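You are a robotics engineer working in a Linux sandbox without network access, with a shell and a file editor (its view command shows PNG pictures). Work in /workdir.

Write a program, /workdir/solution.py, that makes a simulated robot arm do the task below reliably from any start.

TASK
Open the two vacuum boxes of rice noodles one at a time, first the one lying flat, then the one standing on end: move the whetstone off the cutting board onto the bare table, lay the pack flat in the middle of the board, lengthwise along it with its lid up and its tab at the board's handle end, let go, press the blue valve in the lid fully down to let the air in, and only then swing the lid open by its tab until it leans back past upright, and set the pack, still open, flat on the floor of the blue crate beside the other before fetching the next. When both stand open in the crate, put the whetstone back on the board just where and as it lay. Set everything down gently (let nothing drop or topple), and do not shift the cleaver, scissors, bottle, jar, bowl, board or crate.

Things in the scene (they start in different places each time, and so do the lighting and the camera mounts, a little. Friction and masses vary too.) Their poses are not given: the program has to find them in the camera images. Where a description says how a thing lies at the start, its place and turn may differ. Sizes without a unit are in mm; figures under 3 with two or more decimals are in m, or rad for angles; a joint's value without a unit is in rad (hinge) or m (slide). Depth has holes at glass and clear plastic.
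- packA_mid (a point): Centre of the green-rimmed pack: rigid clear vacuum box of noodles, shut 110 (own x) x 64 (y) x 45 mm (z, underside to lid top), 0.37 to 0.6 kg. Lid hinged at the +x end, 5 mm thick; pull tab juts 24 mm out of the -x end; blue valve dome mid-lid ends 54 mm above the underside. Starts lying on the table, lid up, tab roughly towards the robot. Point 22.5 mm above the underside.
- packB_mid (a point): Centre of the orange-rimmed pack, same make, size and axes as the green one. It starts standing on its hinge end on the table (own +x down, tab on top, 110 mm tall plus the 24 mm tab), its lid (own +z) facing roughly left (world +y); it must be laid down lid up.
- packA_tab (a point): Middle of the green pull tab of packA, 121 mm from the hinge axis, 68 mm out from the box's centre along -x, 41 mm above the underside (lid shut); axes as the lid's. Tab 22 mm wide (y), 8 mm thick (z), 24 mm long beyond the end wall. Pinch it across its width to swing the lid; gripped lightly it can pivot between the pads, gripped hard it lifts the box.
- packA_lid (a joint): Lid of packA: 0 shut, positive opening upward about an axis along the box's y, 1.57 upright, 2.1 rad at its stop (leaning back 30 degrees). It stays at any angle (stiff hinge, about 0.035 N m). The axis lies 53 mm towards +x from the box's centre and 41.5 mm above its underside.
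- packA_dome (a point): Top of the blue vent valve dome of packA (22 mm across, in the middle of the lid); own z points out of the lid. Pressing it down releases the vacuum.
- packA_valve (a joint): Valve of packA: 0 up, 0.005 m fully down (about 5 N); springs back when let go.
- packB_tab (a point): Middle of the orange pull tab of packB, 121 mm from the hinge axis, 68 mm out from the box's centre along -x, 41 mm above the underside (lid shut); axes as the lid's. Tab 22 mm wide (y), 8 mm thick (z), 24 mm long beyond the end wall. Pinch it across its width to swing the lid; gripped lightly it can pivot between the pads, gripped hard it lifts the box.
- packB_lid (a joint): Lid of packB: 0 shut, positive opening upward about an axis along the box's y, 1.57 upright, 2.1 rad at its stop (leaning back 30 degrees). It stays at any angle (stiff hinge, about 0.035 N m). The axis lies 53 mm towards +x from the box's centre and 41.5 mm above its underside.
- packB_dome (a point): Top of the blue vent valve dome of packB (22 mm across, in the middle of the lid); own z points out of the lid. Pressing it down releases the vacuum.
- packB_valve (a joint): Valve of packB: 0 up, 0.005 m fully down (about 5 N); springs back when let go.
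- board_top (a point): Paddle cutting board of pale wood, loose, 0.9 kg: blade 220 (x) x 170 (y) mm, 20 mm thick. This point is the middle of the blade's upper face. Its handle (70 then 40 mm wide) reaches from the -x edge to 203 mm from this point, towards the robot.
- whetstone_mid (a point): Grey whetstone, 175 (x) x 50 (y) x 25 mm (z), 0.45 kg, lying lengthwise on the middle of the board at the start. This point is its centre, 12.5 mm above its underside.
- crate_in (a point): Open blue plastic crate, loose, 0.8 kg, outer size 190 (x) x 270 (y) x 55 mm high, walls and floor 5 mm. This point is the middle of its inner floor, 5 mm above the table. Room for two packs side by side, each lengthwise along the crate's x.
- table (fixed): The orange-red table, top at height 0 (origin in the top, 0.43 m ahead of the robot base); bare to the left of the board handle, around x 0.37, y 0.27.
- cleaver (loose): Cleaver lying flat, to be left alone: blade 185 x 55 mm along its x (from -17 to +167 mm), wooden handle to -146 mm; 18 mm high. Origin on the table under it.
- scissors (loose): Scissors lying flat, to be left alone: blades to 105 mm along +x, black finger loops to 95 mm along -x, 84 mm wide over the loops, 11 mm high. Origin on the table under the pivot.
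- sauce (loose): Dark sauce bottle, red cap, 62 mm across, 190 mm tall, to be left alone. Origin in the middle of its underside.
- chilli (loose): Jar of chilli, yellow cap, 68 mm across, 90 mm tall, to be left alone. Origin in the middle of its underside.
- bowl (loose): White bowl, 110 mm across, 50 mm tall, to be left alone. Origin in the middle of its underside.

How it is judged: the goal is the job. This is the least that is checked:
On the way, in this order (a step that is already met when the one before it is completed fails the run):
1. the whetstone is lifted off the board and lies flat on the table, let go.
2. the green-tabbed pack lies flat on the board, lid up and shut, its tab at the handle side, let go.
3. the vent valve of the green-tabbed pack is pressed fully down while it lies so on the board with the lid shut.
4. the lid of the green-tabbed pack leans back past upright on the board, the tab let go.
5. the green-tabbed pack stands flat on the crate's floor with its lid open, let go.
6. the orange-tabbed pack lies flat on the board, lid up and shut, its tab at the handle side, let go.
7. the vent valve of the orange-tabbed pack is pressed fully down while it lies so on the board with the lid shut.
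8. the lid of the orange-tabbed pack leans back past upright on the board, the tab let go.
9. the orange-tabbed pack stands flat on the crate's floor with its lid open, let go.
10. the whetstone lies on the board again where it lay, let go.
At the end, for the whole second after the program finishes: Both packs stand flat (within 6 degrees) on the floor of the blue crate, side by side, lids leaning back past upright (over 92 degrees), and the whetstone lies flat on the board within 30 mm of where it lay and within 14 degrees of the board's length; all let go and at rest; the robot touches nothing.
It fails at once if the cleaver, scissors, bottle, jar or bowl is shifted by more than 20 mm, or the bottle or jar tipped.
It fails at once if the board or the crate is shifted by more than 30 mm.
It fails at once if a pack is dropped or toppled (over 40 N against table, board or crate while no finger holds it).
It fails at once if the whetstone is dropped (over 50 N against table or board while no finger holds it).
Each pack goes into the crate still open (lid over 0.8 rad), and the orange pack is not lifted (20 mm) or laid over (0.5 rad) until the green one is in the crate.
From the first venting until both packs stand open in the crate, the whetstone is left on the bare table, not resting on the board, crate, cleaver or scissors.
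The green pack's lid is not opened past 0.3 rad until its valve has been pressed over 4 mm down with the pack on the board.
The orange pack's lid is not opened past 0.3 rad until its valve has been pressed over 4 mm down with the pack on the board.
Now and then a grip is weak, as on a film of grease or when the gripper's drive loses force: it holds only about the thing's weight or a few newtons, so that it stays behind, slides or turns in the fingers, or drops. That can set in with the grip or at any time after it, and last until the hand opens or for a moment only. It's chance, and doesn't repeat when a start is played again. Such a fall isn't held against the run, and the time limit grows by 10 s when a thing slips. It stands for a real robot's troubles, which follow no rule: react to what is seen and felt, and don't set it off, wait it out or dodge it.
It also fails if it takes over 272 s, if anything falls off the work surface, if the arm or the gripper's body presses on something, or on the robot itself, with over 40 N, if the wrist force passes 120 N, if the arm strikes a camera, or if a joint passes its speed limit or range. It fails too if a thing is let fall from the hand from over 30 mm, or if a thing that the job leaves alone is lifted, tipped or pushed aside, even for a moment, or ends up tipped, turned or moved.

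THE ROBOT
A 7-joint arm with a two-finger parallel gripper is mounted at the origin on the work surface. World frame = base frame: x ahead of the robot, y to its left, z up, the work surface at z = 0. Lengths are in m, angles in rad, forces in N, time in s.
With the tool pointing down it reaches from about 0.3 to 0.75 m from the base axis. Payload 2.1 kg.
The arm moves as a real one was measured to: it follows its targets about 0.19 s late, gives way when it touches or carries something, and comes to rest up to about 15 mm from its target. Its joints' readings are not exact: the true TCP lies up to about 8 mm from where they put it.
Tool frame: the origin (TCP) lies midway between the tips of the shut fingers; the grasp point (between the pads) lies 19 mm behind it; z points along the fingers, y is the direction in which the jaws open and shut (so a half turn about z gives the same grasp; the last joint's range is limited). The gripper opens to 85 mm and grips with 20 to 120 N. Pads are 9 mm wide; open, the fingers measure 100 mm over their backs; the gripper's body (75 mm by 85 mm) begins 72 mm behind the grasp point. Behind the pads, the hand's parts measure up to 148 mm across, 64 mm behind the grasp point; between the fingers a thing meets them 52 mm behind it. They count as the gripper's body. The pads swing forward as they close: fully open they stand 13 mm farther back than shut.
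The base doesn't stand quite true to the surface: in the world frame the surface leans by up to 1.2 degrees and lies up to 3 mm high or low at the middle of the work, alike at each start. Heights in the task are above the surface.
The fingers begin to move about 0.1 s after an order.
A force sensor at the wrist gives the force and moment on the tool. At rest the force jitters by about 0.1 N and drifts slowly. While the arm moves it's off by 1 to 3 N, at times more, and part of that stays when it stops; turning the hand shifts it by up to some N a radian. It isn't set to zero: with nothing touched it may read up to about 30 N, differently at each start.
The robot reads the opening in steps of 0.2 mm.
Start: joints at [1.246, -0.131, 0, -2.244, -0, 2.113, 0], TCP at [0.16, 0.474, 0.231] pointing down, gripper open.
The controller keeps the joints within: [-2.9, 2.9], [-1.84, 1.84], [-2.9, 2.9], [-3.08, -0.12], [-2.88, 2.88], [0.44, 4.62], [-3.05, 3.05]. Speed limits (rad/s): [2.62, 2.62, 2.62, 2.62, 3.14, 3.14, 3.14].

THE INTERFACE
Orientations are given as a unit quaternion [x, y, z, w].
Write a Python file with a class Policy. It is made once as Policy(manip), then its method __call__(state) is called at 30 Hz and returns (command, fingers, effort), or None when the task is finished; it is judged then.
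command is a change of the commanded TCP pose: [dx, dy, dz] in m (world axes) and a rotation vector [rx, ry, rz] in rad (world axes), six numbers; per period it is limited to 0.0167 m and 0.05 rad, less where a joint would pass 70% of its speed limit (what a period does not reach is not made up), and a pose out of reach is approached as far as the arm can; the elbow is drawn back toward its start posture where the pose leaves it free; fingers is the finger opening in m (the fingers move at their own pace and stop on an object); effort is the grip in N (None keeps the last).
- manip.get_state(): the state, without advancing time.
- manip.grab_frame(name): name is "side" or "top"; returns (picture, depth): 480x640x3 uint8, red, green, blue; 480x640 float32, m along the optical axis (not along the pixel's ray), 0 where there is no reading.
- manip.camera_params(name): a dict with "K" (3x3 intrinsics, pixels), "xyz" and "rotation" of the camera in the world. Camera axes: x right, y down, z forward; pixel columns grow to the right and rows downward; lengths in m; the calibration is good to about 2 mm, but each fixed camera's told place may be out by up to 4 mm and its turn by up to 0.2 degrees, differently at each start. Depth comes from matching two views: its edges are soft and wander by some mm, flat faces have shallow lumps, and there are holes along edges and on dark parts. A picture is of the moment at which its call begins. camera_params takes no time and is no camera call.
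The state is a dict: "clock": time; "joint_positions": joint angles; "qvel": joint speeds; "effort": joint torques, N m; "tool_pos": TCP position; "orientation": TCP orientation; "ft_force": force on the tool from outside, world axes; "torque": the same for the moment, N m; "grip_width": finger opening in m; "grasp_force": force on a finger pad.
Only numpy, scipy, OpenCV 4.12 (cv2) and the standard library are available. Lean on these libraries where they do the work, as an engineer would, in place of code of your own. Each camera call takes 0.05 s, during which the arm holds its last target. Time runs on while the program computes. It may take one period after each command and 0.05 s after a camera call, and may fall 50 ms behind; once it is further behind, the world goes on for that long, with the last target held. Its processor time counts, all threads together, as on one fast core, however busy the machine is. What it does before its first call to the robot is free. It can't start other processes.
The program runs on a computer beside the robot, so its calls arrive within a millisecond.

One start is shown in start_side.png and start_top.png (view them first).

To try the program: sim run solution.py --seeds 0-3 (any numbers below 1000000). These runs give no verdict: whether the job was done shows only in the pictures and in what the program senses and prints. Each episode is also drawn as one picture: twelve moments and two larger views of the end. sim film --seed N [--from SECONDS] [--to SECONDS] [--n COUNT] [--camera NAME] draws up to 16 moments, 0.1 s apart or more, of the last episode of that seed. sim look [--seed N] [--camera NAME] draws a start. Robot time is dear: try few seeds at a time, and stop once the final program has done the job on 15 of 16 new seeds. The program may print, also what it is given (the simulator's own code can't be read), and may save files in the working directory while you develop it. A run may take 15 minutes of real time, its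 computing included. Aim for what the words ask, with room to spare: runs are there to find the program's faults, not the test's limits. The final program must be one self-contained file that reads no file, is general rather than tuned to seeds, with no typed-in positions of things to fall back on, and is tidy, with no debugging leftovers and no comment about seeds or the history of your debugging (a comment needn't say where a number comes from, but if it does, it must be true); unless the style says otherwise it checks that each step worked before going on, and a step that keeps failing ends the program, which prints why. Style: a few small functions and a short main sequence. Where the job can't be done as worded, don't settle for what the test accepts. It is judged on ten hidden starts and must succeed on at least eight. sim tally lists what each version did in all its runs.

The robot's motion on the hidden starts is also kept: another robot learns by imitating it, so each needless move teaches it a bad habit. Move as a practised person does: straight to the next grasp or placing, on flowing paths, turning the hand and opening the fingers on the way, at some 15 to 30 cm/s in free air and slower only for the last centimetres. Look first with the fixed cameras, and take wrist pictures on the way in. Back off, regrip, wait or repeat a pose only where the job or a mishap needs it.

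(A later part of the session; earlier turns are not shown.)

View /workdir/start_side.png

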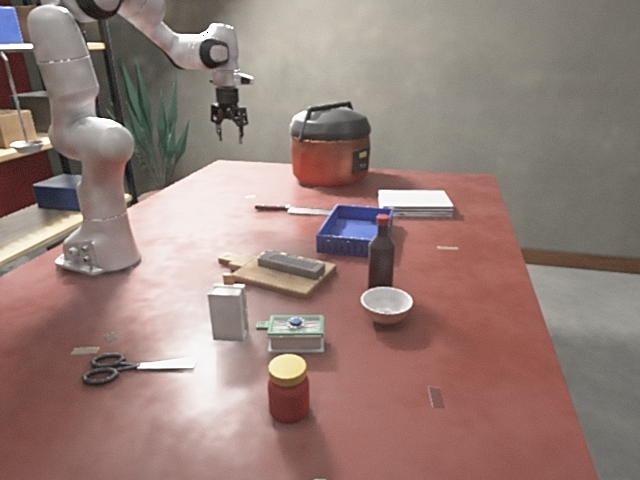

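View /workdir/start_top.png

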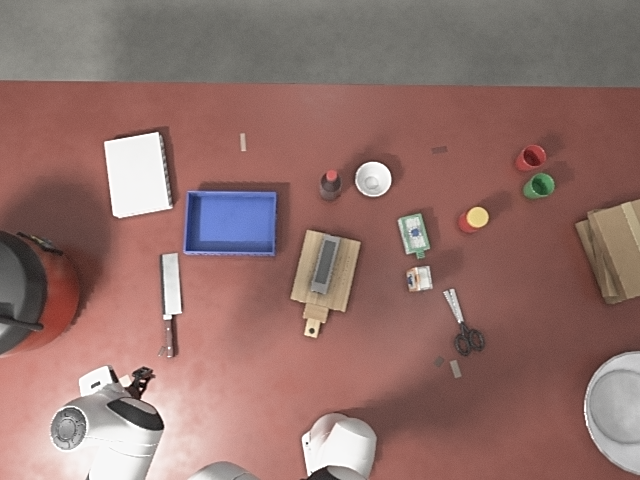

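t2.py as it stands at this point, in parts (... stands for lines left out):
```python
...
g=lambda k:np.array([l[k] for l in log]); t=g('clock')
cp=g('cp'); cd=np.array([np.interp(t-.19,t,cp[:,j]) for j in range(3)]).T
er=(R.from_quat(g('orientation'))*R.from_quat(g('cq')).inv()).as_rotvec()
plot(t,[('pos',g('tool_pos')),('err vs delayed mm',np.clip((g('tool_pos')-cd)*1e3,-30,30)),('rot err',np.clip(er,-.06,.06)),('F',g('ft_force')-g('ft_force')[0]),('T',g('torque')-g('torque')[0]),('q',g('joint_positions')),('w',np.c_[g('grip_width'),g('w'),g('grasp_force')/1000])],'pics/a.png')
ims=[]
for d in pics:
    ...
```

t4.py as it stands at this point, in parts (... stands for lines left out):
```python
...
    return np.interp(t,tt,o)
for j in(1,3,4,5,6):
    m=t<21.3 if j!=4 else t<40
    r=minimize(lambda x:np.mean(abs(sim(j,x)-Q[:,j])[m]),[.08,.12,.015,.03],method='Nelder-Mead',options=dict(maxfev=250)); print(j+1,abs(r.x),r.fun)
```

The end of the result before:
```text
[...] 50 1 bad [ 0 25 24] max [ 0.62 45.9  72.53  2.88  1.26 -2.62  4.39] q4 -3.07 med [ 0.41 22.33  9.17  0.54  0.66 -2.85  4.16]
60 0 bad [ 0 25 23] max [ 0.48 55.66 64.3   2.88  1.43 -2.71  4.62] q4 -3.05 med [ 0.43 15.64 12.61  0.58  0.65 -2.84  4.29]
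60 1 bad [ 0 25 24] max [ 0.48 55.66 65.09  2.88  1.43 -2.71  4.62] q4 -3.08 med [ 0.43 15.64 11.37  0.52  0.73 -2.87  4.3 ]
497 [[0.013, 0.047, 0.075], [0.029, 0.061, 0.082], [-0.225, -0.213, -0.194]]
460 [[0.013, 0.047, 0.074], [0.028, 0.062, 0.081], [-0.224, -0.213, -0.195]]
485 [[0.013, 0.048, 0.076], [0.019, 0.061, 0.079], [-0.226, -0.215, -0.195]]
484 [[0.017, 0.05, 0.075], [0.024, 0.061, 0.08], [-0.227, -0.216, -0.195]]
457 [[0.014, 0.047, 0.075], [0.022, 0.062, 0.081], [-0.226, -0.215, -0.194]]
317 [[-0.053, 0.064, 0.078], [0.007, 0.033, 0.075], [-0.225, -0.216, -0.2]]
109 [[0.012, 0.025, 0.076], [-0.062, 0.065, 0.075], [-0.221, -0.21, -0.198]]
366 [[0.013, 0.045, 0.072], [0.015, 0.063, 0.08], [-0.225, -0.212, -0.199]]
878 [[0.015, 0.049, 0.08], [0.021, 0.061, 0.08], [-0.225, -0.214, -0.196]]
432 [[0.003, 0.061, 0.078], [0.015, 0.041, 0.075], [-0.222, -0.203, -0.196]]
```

```bash
cd /workdir; cat > t9.py <<'E'
exec(open('t8.py').read().split('for be in')[0])
from plot import plot
pan=[]
for b,B in cases[:3]:
        be=45
        G=pose(z=.022,pitch=-np.radians(be))@DOWN@pose(z=.019-(0.012 if be>40 else 0)); pick=B@G; place=b@G
        o1,s1=run(qc,plan(C,[(pick@pose(z=-.06),.25),(pick,.08),(pick,.08)]))
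        m=.4*pick[:3,3]+.6*place[:3,3]; mid=pose(m[0],m[1],.1,np.arctan2(m[1],m[0]),-.1)@DOWN
        P=np.r_[plan(pick,[(raised(pick,.04),.15),(mid,.25),(raised(place,.03),.2),(place,.03)]),[place]*20]
        P=np.r_[P,plan(place,[(place@pose(z=-.04),.15),(raised(b@DOWN,.07),.2)])]
        o,s=run(o1[-1],P); o=np.r_[o,[o[-1]]*(300-len(o))]
        pan+=[(str(xyy(b)),o),('svd',[np.linalg.svd(kin.fk(q)[2])[1][-1] for q in o])]
plot(np.arange(300)/30,pan,'pics/a.png',H=230)
E
python3 t9.py
```

View /workdir/pics/a.png

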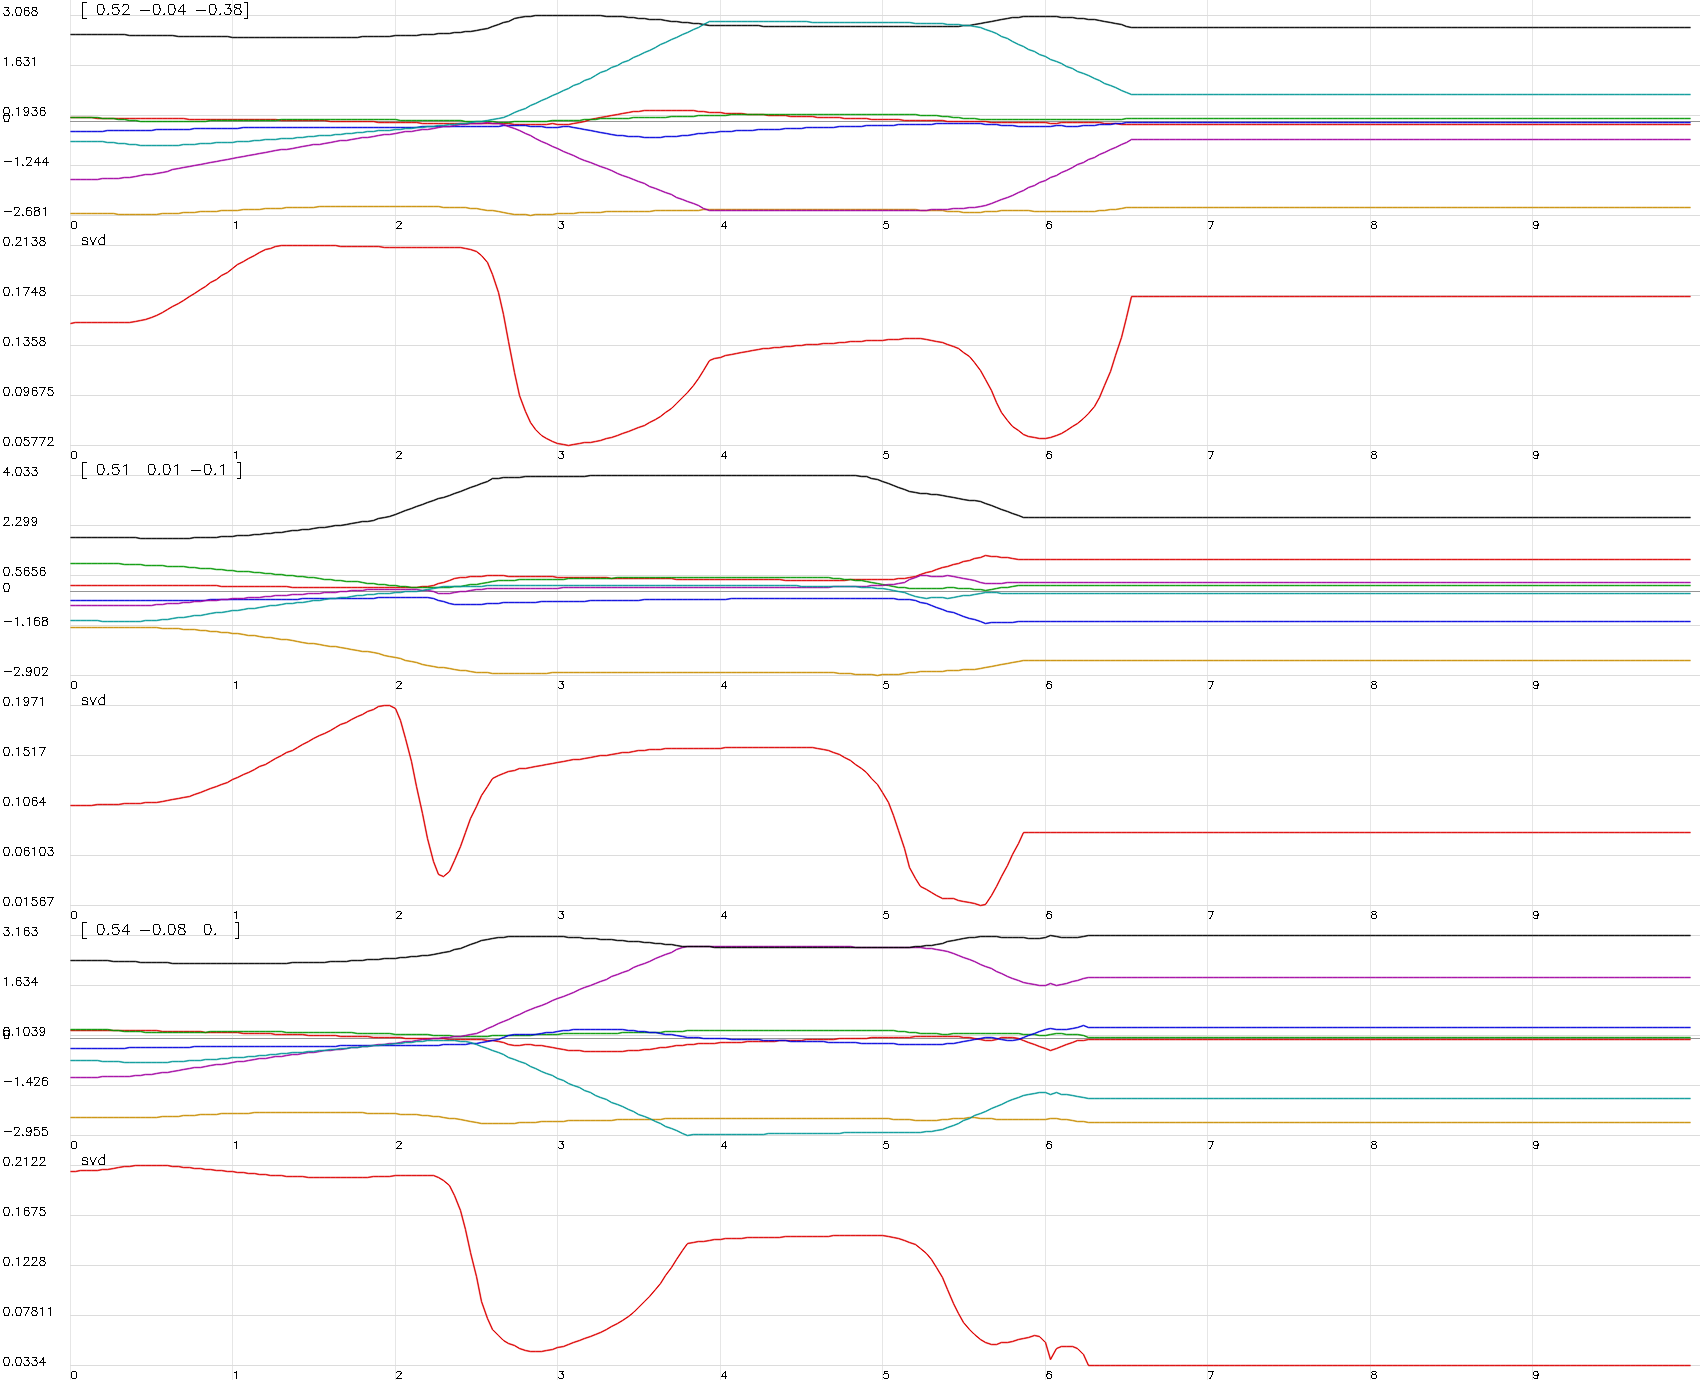

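```bash
cd /workdir; cat > solution.py <<'E'
"""Open two vacuum boxes on a cutting board and stand them, open, in a crate.

Poses are 4x4 matrices in the table frame (the world frame levelled on the table top);
a thing's origin is the middle of its underside.  The steps are generators that yield
one command per control period.  Job.next_step picks the first part of the job that is
not yet done, so after a mishap the program looks again and carries on from there.
"""
from collections import Counter, deque
from itertools import product

import cv2
import numpy as np
from numpy.linalg import inv, norm
from scipy.ndimage import gaussian_filter1d
from scipy.optimize import least_squares, minimize
from scipy.spatial import cKDTree
from scipy.spatial.transform import Rotation

PERIOD = 1 / 30


class Mishap(Exception):
    """A step did not work, and the scene has to be looked at afresh."""


class Stuck(Exception):
    """The job cannot go on."""


# ------------------------------------------------------------------ poses

def pose(x=0.0, y=0.0, z=0.0, yaw=0.0, pitch=0.0, roll=0.0):
    T = np.eye(4)
    T[:3, :3] = Rotation.from_euler("ZYX", [yaw, pitch, roll]).as_matrix()
    T[:3, 3] = x, y, z
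    return T


def from_quat(xyz, quat):
    T = np.eye(4)
    T[:3, :3], T[:3, 3] = Rotation.from_quat(quat).as_matrix(), xyz
    return T


def apply(T, points):
    return np.asarray(points) @ T[:3, :3].T + T[:3, 3]


def heading(T):
    """Yaw of a thing, taken from its y axis so that it holds at any pitch."""
    return np.arctan2(-T[0, 1], T[1, 1])


def pitch_of(T):
    """How far a thing's x axis dips: 0 lying flat, pi/2 standing on its +x end."""
    return np.arctan2(-T[2, 0], T[2, 2])


def difference(A, B):
    """The shift and rotation vector that lead from pose B to pose A."""
    turn = Rotation.from_matrix(A[:3, :3] @ B[:3, :3].T)
    return np.r_[A[:3, 3] - B[:3, 3], turn.as_rotvec()]


def nudged(T, change):
    """Pose T after a shift and a rotation vector, both in table axes."""
    out = T.copy()
    out[:3, 3] += change[:3]
    out[:3, :3] = cv2.Rodrigues(np.array(change[3:], float))[0] @ T[:3, :3]
    return out


def raised(T, height):
    return nudged(T, [0, 0, height, 0, 0, 0])


def box_points(low, high, step=1.0):
    """A grid of points that fills a box; by default only its corners."""
    axes = [np.linspace(a, b, int((b - a) / step) + 2) for a, b in zip(low, high)]
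    return np.array(list(product(*axes)))


# ------------------------------------------------------------------ the things

BOARD_TOP, CRATE_FLOOR, CRATE_RIM = 0.020, 0.005, 0.055
BODY = (-0.055, -0.032, 0.0), (0.055, 0.032, 0.040)
LID = (-0.055, -0.032, 0.040), (0.055, 0.032, 0.045)
TAB = (-0.079, -0.011, 0.037), (-0.055, 0.011, 0.045)
DOME = (-0.010, -0.010, 0.045), (0.010, 0.010, 0.052)
HINGE, MIDDLE = pose(0.053, 0, 0.0415), pose(z=0.0225)
DOME_TOP, VALVE_TRAVEL = 0.054, 0.005
LID_OPEN, LID_OPEN_ENOUGH = 1.97, 1.72


def lid_frame(angle):
    """Carries points of the shut lid to where they are at this lid angle."""
    return HINGE @ pose(pitch=angle) @ inv(HINGE)


class Thing:
    def __init__(self, name, length, width, height):
        self.name, self.length, self.width = name, length, width
        box = (-length / 2, -width / 2, 0), (length / 2, width / 2, height)
        self.corners, self.filling = box_points(*box), box_points(*box, 0.016)
        self.pose = None

    def points(self):
        return self.filling

    def resting(self, T, level):
        """Pose T, moved up or down until the thing touches a surface at this height."""
        return raised(T, level - apply(T, self.corners)[:, 2].min())

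    def lies_at(self, goal, reach, turn):
        off = difference(self.pose, goal)
        return (norm(off[:2]) < reach and abs(off[2]) < 0.01
                and norm(off[3:5]) < 0.09 and abs(off[5]) < turn)


class Pack(Thing):
    LID_POINTS = np.vstack([box_points(*part, 0.016) for part in (LID, TAB, DOME)])

    def __init__(self, name):
        super().__init__(name, 0.110, 0.064, 0.045)
        self.lid, self.vented, self.opened = 0.0, False, False

    def points(self):
        return np.vstack([self.filling, apply(lid_frame(self.lid), self.LID_POINTS)])


# ------------------------------------------------------------------ seeing

WORK_MIDDLE = np.array([0.5, 0.0, 0.0])


def in_reach(points):
    x, y = points[..., 0], points[..., 1]
    return (x > 0.2) & (x < 0.9) & (abs(y) < 0.62)


def levelling(plane):
    """The transform that brings a plane (slope in x, slope in y, height) to z = 0."""
    tilt = pose(pitch=np.arctan(plane[0]), roll=-np.arctan(plane[1]))
    return pose(*WORK_MIDDLE) @ tilt @ pose(*-WORK_MIDDLE[:2], -plane[2])


class Camera:
    """A fixed camera and its latest picture."""

    def __init__(self, manip, name):
        self.manip, self.name = manip, name
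        told = manip.camera_params(name)
        self.K, self.T = told["K"], from_quat(told["xyz"], told["rotation"])
        v, u = np.mgrid[:480, :640]
        self.rays = (np.dstack([u, v, np.ones_like(u)]) @ inv(self.K).T).astype(np.float32)
        self.rgb = self.depth = None

    def snap(self):
        self.rgb, self.depth = self.manip.grab_frame(self.name)

    def points(self, where=np.s_[:]):
        return apply(self.T, self.rays[where] * self.depth[where][..., None])

    def at_height(self, where, z):
        """Where the rays of these pixels meet the height z."""
        rays = self.rays[where] @ self.T[:3, :3].T
        return self.T[:3, 3] + rays * ((z - self.T[2, 3]) / rays[..., 2:])

    def project(self, points):
        """Pixels (column, row) and depths of points."""
        seen = apply(inv(self.T), points) @ self.K.T
        return np.clip(seen[:, :2] / seen[:, 2:], 0, (639, 479)).round().astype(int), seen[:, 2]

    def window(self, points, border, step=1):
        """The part of the picture that holds these points and a border (in m) round them."""
        uv, depth = self.project(points)
        border = int(border * self.K[0, 0] / depth.mean())
        (u0, v0), (u1, v1) = np.maximum(uv.min(0) - border, 0), uv.max(0) + border
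        return np.s_[v0:v1:step, u0:u1:step]

    def level(self):
        """Fit the table's plane, make it z = 0 for this camera, and return it."""
        points = self.points(np.s_[::3, ::3])
        points = points[in_reach(points) & (abs(points[..., 2]) < 0.03)]
        terms = np.c_[points[:, :2] - WORK_MIDDLE[:2], np.ones(len(points))]
        on_table = np.ones(len(points), bool)
        for tolerance in (0.010, 0.006, 0.005):
            plane = np.linalg.lstsq(terms[on_table], points[on_table, 2], rcond=None)[0]
            on_table = abs(points[:, 2] - terms @ plane) < tolerance
        self.T = levelling(plane) @ self.T
        return plane


def height_map(top):
    """Height for each pixel of the top camera; 0 in holes and out of reach."""
    points = top.points()
    height = np.where((top.depth > 0) & in_reach(points), points[..., 2], 0)
    return cv2.medianBlur(height.astype(np.float32), 3)


def wider_than(mask, pixels):
    disc = cv2.getStructuringElement(cv2.MORPH_ELLIPSE, (pixels, pixels))
    return cv2.morphologyEx(mask.astype(np.uint8), cv2.MORPH_OPEN, disc)


def redness(rgb):
    """Red minus blue: high on the table and the board, low on grey, negative on blue."""
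    return rgb[..., 0].astype(np.int16) - rgb[..., 2]


def find_rectangle(top, mask, z, size, name):
    """(x, y, yaw) of the outline in the mask that best matches a rectangle at height z."""
    size, found = np.array(size), []
    for outline in cv2.findContours(mask, cv2.RETR_EXTERNAL, cv2.CHAIN_APPROX_NONE)[0]:
        xy = top.at_height((outline[:, 0, 1], outline[:, 0, 0]), z)[:, :2]
        middle, sides, degrees = cv2.minAreaRect(xy.astype(np.float32))
        for turn, turned in ((0, sides), (90, sides[::-1])):
            found.append((abs(turned - size).max(), xy, [*middle, np.radians(degrees + turn)]))
    misfit, xy, guess = min(found, key=lambda f: f[0], default=(np.inf, None, None))
    if misfit > 0.04:
        raise Stuck(f"cannot see the {name}")

    def off_edge(p):
        return (abs((xy - p[:2]) @ pose(yaw=p[2])[:2, :2]) - size / 2).max(1) - p[3]

    x, y, yaw, _ = least_squares(off_edge, [*guess, 0], loss="soft_l1", f_scale=0.002).x
    return x, y, (yaw + np.pi / 2) % np.pi - np.pi / 2


def find_board(top, height):
    blade = wider_than((height > 0.010) & (height < 0.06) & (redness(top.rgb) > -25), 29)
    x, y, yaw = find_rectangle(top, blade, BOARD_TOP, (0.22, 0.17), "board")
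    return pose(x, y, BOARD_TOP, yaw)


def find_crate(top):
    blue = (redness(top.rgb) < -25) & in_reach(top.at_height(np.s_[:], 0))
    x, y, yaw = find_rectangle(top, wider_than(blue, 5), 0.8 * CRATE_RIM, (0.19, 0.27), "crate")
    return pose(x, y, CRATE_FLOOR, yaw)


def find_stone(top, height):
    grey = wider_than((abs(redness(top.rgb)) < 22) & (height > 0.012) & (height < 0.08), 7)
    x, y, _ = find_rectangle(top, grey, 0.035, (0.175, 0.05), "whetstone")
    z = np.median(height[top.window([[x, y, 0.035]], 0.015)])
    x, y, yaw = find_rectangle(top, grey, z, (0.175, 0.05), "whetstone")
    return pose(x, y, z - 0.025, yaw)


def stone_seen_at(cameras, T):
    """Whether the depth pictures show the whetstone's upper face where pose T has it."""
    face, beyond = apply(T, box_points((-0.075, -0.015, 0.025), (0.075, 0.015, 0.025), 0.01)), []
    for camera in cameras:
        uv, expected = camera.project(face)
        beyond.append(camera.depth[uv[:, 1], uv[:, 0]] - expected)
    beyond = np.concatenate(beyond)
    in_view = beyond[beyond > -0.05]
    return len(in_view) > 0 and np.mean(abs(in_view) < 0.012) > 0.75


def pack_views(cameras, points, border, step=1):
    """Each camera's pose, rays and depths in a window round these points."""
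    windows = [(camera, camera.window(points, border, step)) for camera in cameras]
    return [(c.T, c.rays[w].reshape(-1, 3).T.copy(), c.depth[w].ravel()) for c, w in windows]


def cast_on_pack(camera_pose, rays, T, lid):
    """Depth at which each ray meets a pack (inf if it misses), and whether it is clear there."""
    nearest = np.full(rays.shape[1], np.inf, np.float32)
    clear = np.zeros(rays.shape[1], bool)
    for frame, parts in ((T, [BODY]), (T @ lid_frame(lid), [LID, TAB, DOME])):
        M = (inv(frame) @ camera_pose).astype(np.float32)
        eye, along = M[:3, 3:], M[:3, :3] @ rays + 1e-12
        for part in parts:
            a, b = (np.float32(part)[..., None] - eye) / along
            enter = np.minimum(a, b).max(0)
            hit = (enter < np.maximum(a, b).min(0)) & (enter < nearest)
            nearest[hit], clear[hit] = enter[hit], part is BODY
            if part is LID:  # a clear window between the rim and the valve's collar
                x, y = abs(eye[:2] + along[:2, hit] * enter[hit])
                clear[hit] = (x < 0.0475) & (y < 0.0245) & (np.hypot(x, y) > 0.0195)
    return nearest, clear


def pack_votes(views, T, lid):
    """A vote for or against this pose from each pixel that would show the pack: clear parts
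    should be holes in the depth, and rim, tab and valve should lie at the measured depth."""
    votes = []
    for camera_pose, rays, depth in views:
        nearest, clear = cast_on_pack(camera_pose, rays, T, lid)
        hole = depth == 0
        shown = np.isfinite(nearest) & (hole | (depth > nearest - 0.02))
        agrees = np.where(clear, hole, ~hole & (depth < nearest + 0.02))[shown]
        area = nearest[shown] ** 2
        votes.append(np.where(agrees, area, -area) * np.where(clear[shown], 1.0, 0.6))
    return np.concatenate(votes)


FIT_STEPS = dict(x=0.008, y=0.008, z=0.008, yaw=0.12, pitch=0.15, roll=0.15, lid=0.15)


def fit_pack(cameras, pack, T, free, border=0.025):
    """Refine the named freedoms (keys of FIT_STEPS) of a pack near pose T.
    Returns its pose, its lid angle and the match (1 is perfect, 0 is none)."""
    views = pack_views(cameras, apply(T, pack.points()), border)
    middle, free = T @ MIDDLE, free.split()
    flat = pose(*middle[:3, 3], heading(T))
    rest = inv(flat) @ T

    def candidate(steps):
        change = {name: step * FIT_STEPS[name] for name, step in zip(free, steps)}
        lid = np.clip(pack.lid + change.pop("lid", 0), 0, 2.1)
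        return flat @ pose(**change) @ rest, lid

    simplex = np.vstack([np.zeros(len(free)), np.eye(len(free))])
    best = minimize(lambda steps: -pack_votes(views, *candidate(steps)).sum(), simplex[0],
                    method="Nelder-Mead", options=dict(initial_simplex=simplex, xatol=0.06,
                                                       fatol=20, maxfev=40 * len(free))).x
    votes = pack_votes(views, *candidate(best))
    return *candidate(best), votes.sum() / max(abs(votes).sum(), 300)


def hole_patches(top, count, near=None):
    """Places of the largest patches of holes in the top camera's depth."""
    ground = top.at_height(np.s_[:], 0.04)
    holes = (top.depth == 0) & in_reach(ground)
    if near is not None:
        holes &= norm(ground[..., :2] - near[:2], axis=2) < 0.2
    density, places = cv2.blur(wider_than(holes, 3).astype(np.float32), (21, 21)), []
    for _ in range(count):
        u, v = cv2.minMaxLoc(density)[3]
        places.append(ground[v, u, :2])
        cv2.circle(density, (u, v), 22, 0, -1)
    return places


def ranked(cameras, pack, guesses):
    """Guessed poses of a pack, the one that best explains the pictures first."""
    def score(T):
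        views = pack_views(cameras, apply(T, pack.points()), 0, step=2)
        return pack_votes(views, T, pack.lid).sum()
    return sorted(guesses, key=score, reverse=True)


def hand_error(side, hand):
    """Where the camera sees the hand, less where it is believed to be, from the two
    cylinders behind the fingers.  Nothing is learnt along the tool's axis."""
    window = side.window(apply(hand, [[0, 0, -0.14], [0, 0, -0.26]]), 0.06)
    seen = apply(inv(hand), side.points(window).reshape(-1, 3))
    behind, radius = -seen[:, 2], np.where(seen[:, 2] > -0.2, 0.0375, 0.044)
    on_hand = (((behind > 0.148) & (behind < 0.174) | (behind > 0.234) & (behind < 0.248))
               & (norm(seen[:, :2], axis=1) < radius + 0.014))
    if on_hand.sum() < 150:
        return np.zeros(3)
    xy, radius = seen[on_hand, :2], radius[on_hand]
    fit = least_squares(lambda c: norm(xy - c, axis=1) - radius, [0, 0],
                        loss="soft_l1", f_scale=0.001)
    return hand[:3, :2] @ fit.x


# ------------------------------------------------------------------ moving

FAST, BRISK, SLOW, CREEP, TURN_RATE = 0.27, 0.14, 0.07, 0.03, 1.1
OPEN, FIRM, LIGHT = 0.085, 80.0, 20.0
DOWN = pose(roll=np.pi)
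PAD_MIDDLE = pose(z=-0.025)  # in the tool frame, with the fingers on a pack or the whetstone

# Modified Denavit-Hartenberg rows (a, d, alpha) of the arm, and each joint's lag (s) and
# friction (rad by which it trails its target), as estimated from free motion.
LINKS = [(0, 0.333, 0), (0, 0, -np.pi / 2), (0, 0.316, np.pi / 2), (0.0825, 0, np.pi / 2),
         (-0.0825, 0.384, -np.pi / 2), (0, 0, np.pi / 2), (0.088, 0, np.pi / 2)]
JOINT_LAG = np.array([0.18, 0.21, 0.18, 0.20, 0.11, 0.13, 0.14])
JOINT_FRICTION = np.array([0.008, 0.012, 0.008, 0.015, 0.020, 0.014, 0.018])


def jacobian(joints, tcp):
    T, columns = np.eye(4), []
    for (a, d, alpha), angle in zip(LINKS, joints):
        c, s, ca, sa = np.cos(angle), np.sin(angle), np.cos(alpha), np.sin(alpha)
        T = T @ [[c, -s, 0, a], [s * ca, c * ca, -sa, -d * sa],
                 [s * sa, c * sa, ca, d * ca], [0, 0, 0, 1]]
        columns.append(T[:3, 2:])
    axes, origins = np.array(columns).transpose(2, 0, 1)
    return np.hstack([np.cross(axes, tcp - origins), axes]).T


def smooth_path(start, legs):
    """One pose per period along legs of (pose, speed[, action]), with the corners rounded.
    Also returns the actions, keyed by the period in which their legs end."""
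    ease = 7
    path, actions = [start] * ease, {}
    for goal, speed, *action in legs:
        begin, change = path[-1], difference(goal, path[-1])
        count = int(max(norm(change[:3]) / speed, norm(change[3:]) / TURN_RATE) / PERIOD) + 1
        path += [nudged(begin, change * (k + 1) / count) for k in range(count)]
        if action:
            actions[len(path) - 1] = action[0]
    path = gaussian_filter1d(path + [path[-1]] * ease, ease / 2, axis=0, mode="nearest", radius=ease)
    u, _, vt = np.linalg.svd(path[:, :3, :3])
    path[:, :3, :3], path[:, 3] = u @ vt, (0, 0, 0, 1)
    return path, actions


class Arm:
    """Makes the hand follow poses in the table frame, in spite of lag, friction and load."""

    def __init__(self, state, to_table):
        self.to_table, self.offset, self.used_offset = to_table, np.zeros(3), np.zeros(3)
        self.forces, self.widths = deque(maxlen=8), deque(maxlen=4)
        self.sense(state)
        self.sent, self.targets = self.read, deque([self.hand] * 4, maxlen=4)
        self.trim, self.direction = np.zeros(6), np.zeros(7)
        self.opening, self.effort = OPEN, FIRM

    def sense(self, state):
        self.state = state
        self.read = self.to_table @ from_quat(state["tool_pos"], state["orientation"])
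        self.forces.append(state["ft_force"])
        self.widths.append(state["grip_width"])

    @property
    def hand(self):
        """The hand's pose as the joints give it, corrected by what was seen and felt."""
        return nudged(self.read, [*self.offset, 0, 0, 0])

    @property
    def target(self):
        return self.targets[-1]

    @property
    def width(self):
        return self.widths[-1]

    def force(self, periods=3):
        return np.mean(list(self.forces)[-periods:], axis=0)

    def fingers(self, opening, effort=FIRM):
        self.opening, self.effort = opening, effort

    def command(self, target):
        """The command for this period: the target, a lead for each joint's lag and friction,
        and feedback on the error against the target of 0.1 s ago."""
        J = jacobian(self.state["joint_positions"], self.state["tool_pos"])
        steps = J.T @ np.linalg.solve(J @ J.T + 1e-3 * np.eye(6), difference(target, self.target))
        self.direction = np.clip(self.direction + steps / 0.003, -1, 1)
        lead = J @ (JOINT_LAG * steps / PERIOD + JOINT_FRICTION * self.direction)
        self.targets.append(target)
        self.used_offset += 0.25 * (self.offset - self.used_offset)
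        offset = np.r_[self.used_offset, 0, 0, 0]
        error = difference(self.targets[0], self.read) - offset
        limit = np.repeat([0.06, 0.2], 3)
        self.trim = np.clip(self.trim + 3.0 * PERIOD * error, -limit, limit)
        change = difference(nudged(target, lead + 0.7 * error + self.trim - offset), self.sent)
        change /= max(1, norm(change[:3]) / 0.0165, norm(change[3:]) / 0.049)
        self.sent = nudged(self.sent, change)
        return (change.reshape(2, 3) @ self.to_table[:3, :3]).ravel(), self.opening, self.effort

    def halt(self):
        """Make the hand's present pose its target."""
        self.targets.extend([self.hand] * 4)

    def move(self, legs, until=lambda: False):
        """Follow the legs; stop early, and return True, if `until` or a leg's action says so."""
        path, actions = smooth_path(self.target, legs)
        for k, target in enumerate(path):
            if until() or (k in actions and actions[k]()):
                self.halt()
                return True
            yield self.command(target)
        return False

    def hold(self, seconds, until=lambda: False):
        for _ in range(round(seconds / PERIOD)):
            if until():
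                return
            yield self.command(self.target)

    def fingers_stopped(self):
        return np.ptp(self.widths) < 0.0007


class Touch:
    """The force on the hand since `zero` was called; none before that."""

    def __init__(self, arm):
        self.arm, self.base = arm, None

    def zero(self):
        self.base = self.arm.force(8)

    def along(self, direction=(0, 0, 1)):
        return 0.0 if self.base is None else (self.arm.force() - self.base) @ direction


def hand_balls(opening):
    """The hand and wrist as balls (x, y, z, radius) in the tool frame."""
    jaw = opening / 2 + 0.004
    finger = [(jaw, -0.012, 0.007), (jaw, -0.03, 0.007), (jaw, -0.05, 0.009),
              (jaw + 0.007, -0.085, 0.021), (0.05, -0.115, 0.021)]
    body = [(-0.11, 0.034), (-0.15, 0.04), (-0.18, 0.04), (-0.215, 0.046), (-0.25, 0.046),
            (-0.3, 0.06), (-0.35, 0.06)]
    wrist_grip = [(0.03, 0.06, -0.21, 0.025), (0.06, 0.03, -0.21, 0.025), (0.05, 0.05, -0.21, 0.022)]
    return np.array([(0, side * y, z, r) for side in (-1, 1) for y, z, r in finger]
                    + [(0, 0, z, r) for z, r in body] + wrist_grip)


def clearances(trees, balls, poses):
    """For each pose of the hand, the least gap between its balls and the obstacles."""
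    centres = np.array([apply(T, balls[:, :3]) for T in poses])
    nearest = np.min([tree.query(centres, distance_upper_bound=0.1)[0] for tree in trees], axis=0)
    return (np.minimum(nearest, 0.1) - balls[:, 3]).min(1)


def route(trees, balls, start, goal, margin=0.022):
    """Legs from start to goal: straight if that is clear, else the shortest clear detour."""
    change = difference(goal, start)
    sideways = np.array([-change[1], change[0], 0]) / max(norm(change[:2]), 1e-6)
    shares, best = np.linspace(0, 1, 13)[1:-1], (np.inf, None)
    for rise, bow in product((0, 0.03, 0.06, 0.1, 0.15), (0, 0.04, -0.04, 0.08, -0.08)):
        bulge = np.r_[bow * sideways + (0, 0, rise), 0, 0, 0]
        poses = [nudged(start, change * s + bulge * np.sin(np.pi * s) ** 0.6) for s in shares]
        places = np.array([T[:3, 3] for T in [start, *poses, goal]])
        cost = norm(np.diff(places, axis=0), axis=1).sum() + 0.3 * rise
        if cost < best[0]:
            cost += 8 * np.maximum(margin - clearances(trees, balls, poses), 0).sum()
            best = min(best, (cost, poses), key=lambda option: option[0])
    return [(T, FAST) for T in best[1][1::2]]


def grip_at(x, z, lean):
    """The hand's pose in a thing's frame with the pads' middle at (x, 0, z) and the wrist
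    leaning towards the thing's -x."""
    return pose(x, 0, z, pitch=-lean) @ DOWN @ inv(PAD_MIDDLE)


def backed(hand, distance):
    return hand @ pose(z=-distance)


# ------------------------------------------------------------------ the scene

class Scene:
    """Where everything is believed to be."""

    def __init__(self, manip):
        self.top, self.side = self.cameras = Camera(manip, "top"), Camera(manip, "side")
        self.stone = Thing("whetstone", 0.175, 0.050, 0.025)
        self.packs = Pack("green pack"), Pack("orange pack")
        self.snap()
        self.to_table = levelling(np.mean([camera.level() for camera in self.cameras], axis=0))
        self.find_packs()
        height = height_map(self.top)
        self.board, self.crate = find_board(self.top, height), find_crate(self.top)
        self.stone.pose = self.stone.resting(find_stone(self.top, height), BOARD_TOP)
        self.fixed = self.map_obstacles(height)
        self.parking = self.find_parking(height)

    def snap(self):
        for camera in self.cameras:
            camera.snap()

    def find_packs(self):
        """Find the lying and the standing pack, and bring the top camera into line with the
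        side camera, which is the one that watches the hand."""
        places, shifts = hole_patches(self.top, 3), []
        for pack, pitch in zip(self.packs, (0, np.pi / 2)):
            guesses = [pack.resting(pose(x, y, 0, pitch + yaw, pitch) @ inv(MIDDLE), 0)
                       for x, y in places for yaw in (-0.6, -0.3, 0, 0.3, 0.6)]
            guess = ranked(self.cameras, pack, guesses)[0]
            from_top, _, match = fit_pack([self.top], pack, guess, "x y yaw", border=0.04)
            if match < 0.4:
                raise Stuck(f"cannot see the {pack.name}")
            pack.pose = from_top
            shifts.append(difference(fit_pack([self.side], pack, from_top, "x y")[0], from_top))
        shift = pose(*np.mean(shifts, axis=0)[:3])
        self.top.T = shift @ self.top.T
        for pack in self.packs:
            pack.pose = fit_pack(self.cameras, pack, shift @ pack.pose, "x y yaw")[0]

    def map_obstacles(self, height):
        """Points of all that stays put, filled down to the table."""
        points = self.top.points((height > 0.012) & (height < 0.21) & (self.top.depth > 0))
        for thing in (self.stone, *self.packs):
            tree = cKDTree(apply(thing.pose, thing.points())[:, :2])
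            points = points[tree.query(points[:, :2], distance_upper_bound=0.022)[0] > 0.022]
        points = points[(points[:, 0] > 0.28) & (points[:, 2] < 0.21)]
        points = np.vstack([points - (0, 0, drop) for drop in np.arange(0, 0.2, 0.012)])
        cells = np.round(points[points[:, 2] > 0.01] / 0.006).astype(int)
        cells = cells[np.unique(cells @ (1 << 20, 1 << 10, 1), return_index=True)[1]]
        blade = apply(self.board, box_points((-0.11, -0.085, 0), (0.11, 0.085, 0), 0.01))
        return cKDTree(np.vstack([cells * 0.006, blade]))

    def find_parking(self, height):
        """A bare spot for the whetstone, to the left of the board's handle."""
        bare = (height < 0.008) & (redness(self.top.rgb) > 15) & (self.top.depth > 0)
        taken = cKDTree(self.top.at_height(wider_than(~bare, 3) > 0, 0)[:, :2])
        outline = self.stone.filling[self.stone.filling[:, 2] == 0]
        home = self.stone.pose

        def merit(spot):
            room = taken.query(apply(spot, outline)[:, :2], distance_upper_bound=0.05)[0].min()
            return min(room, 0.05) - 0.1 * norm(difference(spot, home)[:2])

        spots = [pose(home[0, 3] - back, home[1, 3] + left, 0, heading(home))
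                 for back, left in product(np.arange(0.06, 0.2, 0.02), np.arange(0.16, 0.34, 0.02))]
        return max((spot for spot in spots if spot[0, 3] > 0.33), key=merit)

    def obstacles(self, but=None):
        things = [thing for thing in (self.stone, *self.packs) if thing is not but]
        return self.fixed, cKDTree(np.vstack([apply(t.pose, t.points()) for t in things]))

    def level_at(self, x, y):
        """Height of the surface that a thing would lie on here."""
        for frame, half in ((self.board, (0.11, 0.085)), (self.crate, (0.09, 0.13))):
            if (abs(apply(inv(frame), [x, y, 0])[:2]) < half).all():
                return frame[2, 3]
        return 0.0

    def confirm(self, thing, cameras):
        """Whether the latest pictures show the thing about where it is believed to be.
        A pack's pose and lid angle are brought up to date."""
        if thing is self.stone:
            return stone_seen_at(cameras, thing.pose)
        T, lid, match = fit_pack(cameras, thing, thing.pose, "x y yaw lid" if thing.vented else "x y yaw")
        if match > 0.55:
            thing.pose, thing.lid = T, lid
        return match > 0.55

    def search(self, thing, near):
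        """Find a thing that got away somewhere near a place."""
        if thing is self.stone:
            thing.pose = find_stone(self.top, height_map(self.top))
            return
        others = [(pack.pose @ MIDDLE)[:2, 3] for pack in self.packs if pack is not thing]
        places = [p for p in hole_patches(self.top, 4, near) if norm(p - others[0]) > 0.05]
        guesses = [thing.resting(pose(x, y, 0, yaw, pitch) @ inv(MIDDLE), self.level_at(x, y))
                   for x, y in places for pitch in (0, np.pi / 2) for yaw in np.arange(16) * np.pi / 8]
        fits = [fit_pack(self.cameras, thing, guess, "x y z yaw pitch roll", border=0.05)
                for guess in ranked(self.cameras, thing, guesses)[:4]]
        T = max(fits, key=lambda fit: fit[2])[0]
        T, lid, match = fit_pack(self.cameras, thing, T, "x y z yaw pitch roll" + " lid" * thing.vented)
        if match < 0.5 or abs(T[2, 1]) > 0.6:
            raise Stuck(f"the {thing.name} is lost, or lies so that it cannot be gripped")
        thing.pose, thing.lid = T, lid


# ------------------------------------------------------------------ the job

LEAN = 0.12  # of the hand, away from an open lid
TAB_GRIP = np.array([-0.069, 0, 0.041])


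class Job:
    def __init__(self, manip, state):
        self.manip, self.scene = manip, Scene(manip)
        self.arm = Arm(state, self.scene.to_table)
        self.stone_home = self.scene.stone.pose
        self.slots = [self.scene.crate @ pose(-0.008, y) for y in (0.054, -0.054)]
        self.unchecked = None  # the thing last set down, until it has been seen there
        self.way_out = 0.0  # how far the hand must draw back before it can travel
        self.sightings = 0

    def run(self):
        tries = Counter()
        while step := self.next_step():
            action, thing, *details = step
            what = f"{action.__name__.replace('_', ' ')} ({thing.name})"
            tries[what] += 1
            if tries[what] > 6:
                raise Stuck(f"{what} keeps failing")
            try:
                yield from action(thing, *details)
            except Mishap as mishap:
                reason, strayed = mishap.args
                print(f"{what}: {reason}")
                yield from self.recover(strayed)

    def next_step(self):
        """The first part of the job that is not done, or None."""
        scene, stone = self.scene, self.scene.stone
        for pack, slot in zip(scene.packs, self.slots):
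            if pack.opened and pack.lies_at(slot, 0.03, 0.3):
                if pack.lid > LID_OPEN_ENOUGH:
                    continue
                return self.open_lid, pack
            if not stone.lies_at(scene.parking, 0.04, 0.5):
                return self.transfer, stone, scene.parking
            if pack.opened and pack.lid > LID_OPEN_ENOUGH:
                return self.transfer, pack, slot
            if not pack.lies_at(scene.board, 0.025, 0.2):
                return self.transfer, pack, scene.board
            return (self.open_lid, pack) if pack.vented else (self.press_valve, pack)
        if not stone.lies_at(self.stone_home, 0.012, 0.1):
            return self.transfer, stone, self.stone_home
        return (self.withdraw, stone) if self.way_out else None

    # -- small parts of steps

    def sight_hand(self):
        """Take a side picture, and correct the hand's believed position by it."""
        self.arm.sense(self.manip.get_state())
        self.scene.side.snap()
        self.sightings += 1
        self.arm.offset += hand_error(self.scene.side, self.arm.hand) * max(1 / self.sightings, 0.35)

    def check(self, thing, cameras):
        if not self.scene.confirm(thing, cameras):
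            raise Mishap(f"the {thing.name} is not where it should be", thing)

    def travel(self, goal, opening, on_arrival=None):
        """Legs that draw the empty hand back and take it to the goal, setting the fingers."""
        out = backed(self.arm.target, self.way_out)
        between = route(self.scene.obstacles(), hand_balls(opening), out, goal)
        self.way_out = 0.0
        return [(out, BRISK, lambda: self.arm.fingers(opening)), *between,
                (goal, FAST, on_arrival or self.sight_hand)]

    def reach(self, goal, opening, depth, thing):
        """Bring the open fingers round a thing, the last `depth` along the tool's axis."""
        arm, touch = self.arm, Touch(self.arm)
        legs = self.travel(backed(goal, depth), opening)
        legs += [(backed(goal, depth * 0.7), BRISK, touch.zero), (goal, SLOW)]
        bumped = yield from arm.move(legs, until=lambda: touch.along(-goal[:3, 2]) > 7)
        self.way_out = depth
        if bumped and norm(difference(goal, arm.hand)[:3]) > 0.012:
            raise Mishap("the fingers met something on the way in", thing)

    def close_on(self, thing, width, effort):
        """Close the fingers, using the time to check on the thing last set down."""
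        arm = self.arm
        arm.fingers(0, effort)
        yield from arm.hold(PERIOD)
        self.sight_hand()
        last, self.unchecked = self.unchecked, None
        if last not in (None, thing):
            self.scene.top.snap()
            self.check(last, self.scene.cameras)
        yield from arm.hold(1.5, until=lambda: arm.width < width + 0.008 and arm.fingers_stopped())
        if abs(arm.width - width) > 0.006:
            raise Mishap(f"the fingers closed to {arm.width * 1000:.0f} mm", thing)

    def let_go(self, opening, way_out):
        arm = self.arm
        wide = min(arm.width + 0.010, opening - 0.002)
        arm.fingers(opening, LIGHT)
        yield from arm.hold(1.0, until=lambda: arm.width > wide)
        self.way_out = way_out

    def choose_grip(self, thing):
        """The hand's pose in the thing's frame.  A standing pack is taken near its top, with
        the hand leaning over as far towards its lid's side as the things around allow."""
        if thing is self.scene.stone:
            return grip_at(0, 0.026, 0)
        if pitch_of(thing.pose) < np.pi / 4:
            return grip_at(0, 0.029, LEAN * thing.vented)
        obstacles, balls = self.scene.obstacles(but=thing), hand_balls(OPEN)

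        def room(grip):
            poses = [backed(thing.pose @ grip, back) for back in (0, 0.03, 0.06)]
            return min(clearances(obstacles, balls, poses).min(), 0.02)

        grip = max((grip_at(-0.038, 0.028, lean) for lean in np.radians([40, 47, 54, 61, 68])), key=room)
        if room(grip) < 0.003:
            raise Stuck(f"no room for the hand at the {thing.name}")
        return grip

    def landing(self, thing, held, goal):
        """Poses of the upright hand that first set the held thing's lowest edge down at the
        goal, and then let it pivot flat about that edge between the pads."""
        pads = (inv(held) @ PAD_MIDDLE)[:3, 3]
        grip_lean = np.arctan2(inv(held)[0, 2], -inv(held)[2, 2])
        lean = np.clip(grip_lean, -0.3, LEAN)
        tilt = grip_lean - lean
        edge = pose(np.copysign(thing.length / 2, tilt))
        poses = []
        for angle in np.linspace(tilt, 0, 1 + round(abs(tilt) / 0.12)):
            x, _, z = apply(edge @ pose(pitch=angle) @ inv(edge), pads)
            poses.append(goal @ grip_at(x, z, lean))
        return poses

    def seen_in_hand(self, thing, held):
        """The thing's pose in the hand, as the side camera shows it."""
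        self.sight_hand()
        if thing is self.scene.stone:
            return held
        T, _, match = fit_pack([self.scene.side], thing, self.arm.hand @ held, "x z pitch")
        return inv(self.arm.hand) @ T if match > 0.5 else held

    # -- the steps

    def transfer(self, thing, goal):
        """Pick a thing up and lay it flat at the goal."""
        arm, scene = self.arm, self.scene
        yield from self.reach(thing.pose @ self.choose_grip(thing), OPEN, 0.06, thing)
        yield from self.close_on(thing, thing.width, FIRM)
        grip = inv(thing.pose) @ arm.hand
        held = inv(pose(grip[0, 3], 0, grip[2, 3], pitch=np.arctan2(-grip[2, 0], grip[0, 0])) @ DOWN)
        touch, poses = Touch(arm), self.landing(thing, held, goal)
        in_crate = [scene.level_at(*T[:2, 3]) == CRATE_FLOOR for T in (thing.pose, goal)]
        height = CRATE_RIM + 0.022 if any(in_crate) else BOARD_TOP + 0.024
        out = raised(arm.target, max(height - apply(thing.pose, thing.corners)[:, 2].min(), 0.02))
        above = raised(poses[0], height - goal[2, 3])
        load = apply(held, thing.points())
        balls = np.vstack([hand_balls(thing.width), np.c_[load, np.zeros(len(load))]])

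        def landed():
            if arm.width < thing.width - 0.008:
                raise Mishap("it slipped from the fingers", thing)
            if touch.along() > 3:
                arm.fingers(0, LIGHT)
            low = arm.hand[2, 3] < poses[-1][2, 3] + 0.006
            return touch.along() > (13 if len(poses) > 1 else 9) and low or touch.along() > 30

        def look():
            self.seen_in_hand(thing, held)

        legs = [(out, BRISK), *route(scene.obstacles(but=thing), balls, out, above), (above, FAST, look),
                (raised(poses[0], 0.012), BRISK, touch.zero), (poses[0], CREEP),
                *[(T, SLOW) for T in poses[1:]], (raised(poses[-1], -0.03), CREEP)]
        yield from arm.move(legs, until=landed)
        thing.pose, self.unchecked = goal, thing
        yield from self.let_go(0.08, 0.065)

    def press_valve(self, pack):
        """Press the valve down with the shut fingertips, feeling it give and then stop."""
        arm, touch = self.arm, Touch(self.arm)
        above = pack.pose @ pose(z=DOME_TOP + 0.018) @ DOWN
        clear = backed(arm.target, self.way_out * 0.65)
        legs = [(clear, BRISK, lambda: arm.fingers(0)), (above, BRISK)]
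        if norm(difference(above, clear)[:3]) > 0.08:
            legs = self.travel(above, 0)
        yield from arm.move(legs)
        self.sight_hand()
        self.unchecked, self.way_out = None, 0.02
        self.check(pack, [self.scene.side])
        yield from arm.hold(1.0, until=lambda: arm.width < 0.003)
        dome, trim, felt = pack.pose @ pose(z=DOME_TOP) @ DOWN, arm.trim.copy(), []

        def pressed():
            felt.append((touch.along(), arm.hand[2, 3]))
            return touch.along() > 12

        touch.zero()
        yield from arm.move([(backed(dome, 0.008), SLOW), (backed(dome, -0.035), CREEP)], until=pressed)
        yield from arm.hold(0.15)
        bottom = arm.hand[2, 3] - (dome[2, 3] - VALVE_TRAVEL)
        arm.offset[2] -= bottom
        arm.halt()
        arm.trim = trim
        pack.vented = True

    def open_lid(self, pack):
        """Pinch the tab lightly and swing it round the hinge, letting it pivot in the pads."""
        arm = self.arm

        def at_tab(angle):
            lean = np.interp(angle, [0, LID_OPEN], [LEAN, -0.3])
            return pack.pose @ pose(*apply(lid_frame(angle), TAB_GRIP), pitch=-lean) @ DOWN @ pose(z=0.006)

        yield from self.reach(at_tab(pack.lid), 0.045, 0.025, pack)
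        yield from self.close_on(pack, 0.022, LIGHT)
        arc = [(at_tab(angle), 0.11) for angle in np.linspace(pack.lid, LID_OPEN, 12)[1:]]
        yield from arm.move(arc, until=lambda: arm.width < 0.014)
        pack.lid = LID_OPEN
        yield from self.let_go(OPEN, 0.025)
        self.sight_hand()
        self.check(pack, [self.scene.side])
        pack.opened = pack.opened or pack.lid > LID_OPEN_ENOUGH

    def withdraw(self, thing):
        """Lift the hand clear, and see that the thing lies where it was put."""
        yield from self.arm.move([(backed(self.arm.target, 0.1), FAST)])
        self.way_out = 0.0
        self.scene.snap()
        self.check(thing, self.scene.cameras)

    def recover(self, thing):
        """Open the hand, take it out of the cameras' way, and find the thing again."""
        arm, scene = self.arm, self.scene
        arm.halt()
        near = arm.hand[:3, 3]
        yield from self.let_go(OPEN, 0.08)
        aside = raised(scene.parking, 0.25) @ DOWN
        yield from arm.move(self.travel(aside, OPEN))
        scene.snap()
        scene.search(thing, near)


class Policy:
    def __init__(self, manip):
        self.manip, self.job, self.steps = manip, None, None

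    def __call__(self, state):
        try:
            if self.job is None:
                self.job = Job(self.manip, state)
                self.steps = self.job.run()
            self.job.arm.sense(state)
            return next(self.steps, None)
        except Stuck as reason:
            print(f"Stopped: {reason}")
            return None
E
cat > hooks.py <<'E'

# ---- development hooks
import pickle as _pk, time as _time, glob as _glob, traceback as _tb
np.set_printoptions(precision=3,suppress=True,linewidth=170)
_L={'log':[],'pics':[],'ev':[]}; _S={}
def _now(): return _S['job'].arm.state['clock'] if 'job' in _S else 0
def _say(*a): _L['ev'].append((_now(),' '.join(map(str,a))))
def _d(T): return np.array([*T[:3,3]*1e3,*np.degrees([heading(T),pitch_of(T),np.arcsin(T[2,1])])]).round(1)
_fit=fit_pack
def fit_pack(cams,pack,T,free,**k):
    t=_time.process_time(); r=_fit(cams,pack,T,free,**k); _say('  fit',pack.name,[c.name for c in cams],free,_d(r[0]),'d',_d(r[0])-_d(T),'lid %.2f match %.2f cpu %.3f'%(r[1],r[2],_time.process_time()-t))
    _L['pics'].append(dict(t=_now(),cams=[(c.name,c.T,c.K,c.rgb,c.depth) for c in cams],T0=T,T=r[0],lid=r[1],free=free,hand=_S['job'].arm.hand if 'job' in _S else None)); return r
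_he=hand_error
def hand_error(side,hand):
    e=_he(side,hand); _say('  hand',((e+_S['job'].arm.offset)*1e3).round(1),'at',hand[:3,3]); return e
_ns=Job.next_step
def _next(self):
    _S['job']=self; s=_ns(self); _say('STEP',s and (s[0].__name__,s[1].name)); return s
Job.next_step=_next
_P=Policy
class Policy(_P):
    def __call__(self,state):
        try: r=super().__call__(state)
        except Exception: print(_tb.format_exc()); r=None
        if self.job:
            a=self.job.arm; _L['log'].append(dict(state,hand=a.hand,target=a.target,old=a.targets[0],sent=a.sent,trim=a.trim.copy(),offset=a.offset.copy(),opening=a.opening,eff=a.effort))
        if r is None:
            if self.job:
                s=self.job.scene; s.snap(); _L['end']=[(c.name,c.T,c.K,c.rgb,c.depth) for c in s.cameras]
                _L['scene']=dict(board=s.board,crate=s.crate,home=self.job.stone_home,slots=self.job.slots,packs=[(p.pose,p.lid) for p in s.packs])
            n=len(_glob.glob('/workdir/data/run_*')); _pk.dump(_L,open('/workdir/data/run_%d.pkl'%n,'wb')); print('log',n)
        return r
E
cat > go.sh <<'E'
#!/bin/bash
cd /workdir; cat solution.py hooks.py > dev.py; sim run dev.py --seeds $1
E
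chmod +x go.sh
cat > show.py <<'E'
import sys,pickle,numpy as np; from plot import plot; from solution import *
L=pickle.load(open(f'data/run_{sys.argv[1]}.pkl','rb')); t0,t1=(map(float,sys.argv[2:4]) if len(sys.argv)>2 else (0,999))
for t,e in L['ev']:
    if t0<=t<=t1: print('%.2f'%t,e)
log=[l for l in L['log'] if t0<=l['clock']<=t1]; g=lambda k:np.array([l[k] for l in log]); t=g('clock')
E=np.array([difference(l['old'],l['hand']) for l in log]); H=g('hand')
plot(t,[('z hand,target mm',np.c_[H[:,2,3],g('target')[:,2,3]]*1e3),('speed',np.linalg.norm(np.gradient(H[:,:3,3],t,axis=0),axis=1)),('err mm',E[:,:3]*1e3),('rot err deg',np.degrees(E[:,3:])),('trim mm',g('trim')[:,:3]*1e3),('F',g('ft_force')-L['log'][0]['ft_force']),('w, grasp F',np.c_[g('grip_width')*1e3,g('opening')*1e3,g('grasp_force')]),('q',g('joint_positions'))],'pics/a.png',H=175)
E
cat > off.py <<'E'
# offline: scene on saved frames
import viz,time,sys; from solution import *
np.set_printoptions(precision=3,suppress=True,linewidth=170)
class M:
    def __init__(s,d): s.d=d
    def camera_params(s,n): return s.d[n+'_p']
    def grab_frame(s,n): return s.d[n][0]
    def get_state(s): return s.d['state']
xyy=lambda T:np.array([T[0,3],T[1,3],heading(T)])
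if __name__=='__main__':
  for i in range(28):
    d=viz.load(i); t=time.process_time(); j=Job(M(d),d['state']); s=j.scene; t=time.process_time()-t
    g=j.choose_grip(s.packs[1]); B=s.packs[1]
    r=clearances(s.obstacles(B),hand_balls(OPEN),[backed(B.pose@g,b) for b in(0,.03,.06)]).min()
    print(i,'%.2f'%t,xyy(s.stone.pose),xyy(s.parking),xyy(s.packs[0].pose),xyy(B.pose),np.degrees(np.arctan2(g[0,2],-g[2,2])).round(),r.round(3),s.fixed.n)
E
OMP_NUM_THREADS=1 python3 off.py
```

```text
0 0.28 [ 0.548 -0.03  -0.36 ] [ 0.428  0.19  -0.36 ] [ 0.618 -0.257 -0.372] [ 0.451 -0.252  1.423] 40.0 0.04 11744
1 0.26 [ 0.499 -0.012  0.043] [0.399 0.148 0.043] [ 0.457 -0.276  0.142] [ 0.61  -0.275  1.523] 40.0 0.04 11878
2 0.24 [ 0.518  0.039 -0.285] [ 0.338  0.239 -0.285] [ 0.595 -0.197 -0.265] [ 0.428 -0.245  1.59 ] 40.0 0.04 11733
Traceback (most recent call last):
  File "/workdir/off.py", line 12, in <module>
    d=viz.load(i); t=time.process_time(); j=Job(M(d),d['state']); s=j.scene; t=time.process_time()-t
                                            ~~~^^^^^^^^^^^^^^^^^
  File "/workdir/solution.py", line 655, in __init__
    self.manip, self.scene = manip, Scene(manip)
                                    ~~~~~^^^^^^^
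  File "/workdir/solution.py", line 551, in __init__
    self.find_packs()
    ~~~~~~~~~~~~~~~^^
  File "/workdir/solution.py", line 572, in find_packs
    raise Stuck(f"cannot see the {pack.name}")
solution.Stuck: cannot see the orange pack
```

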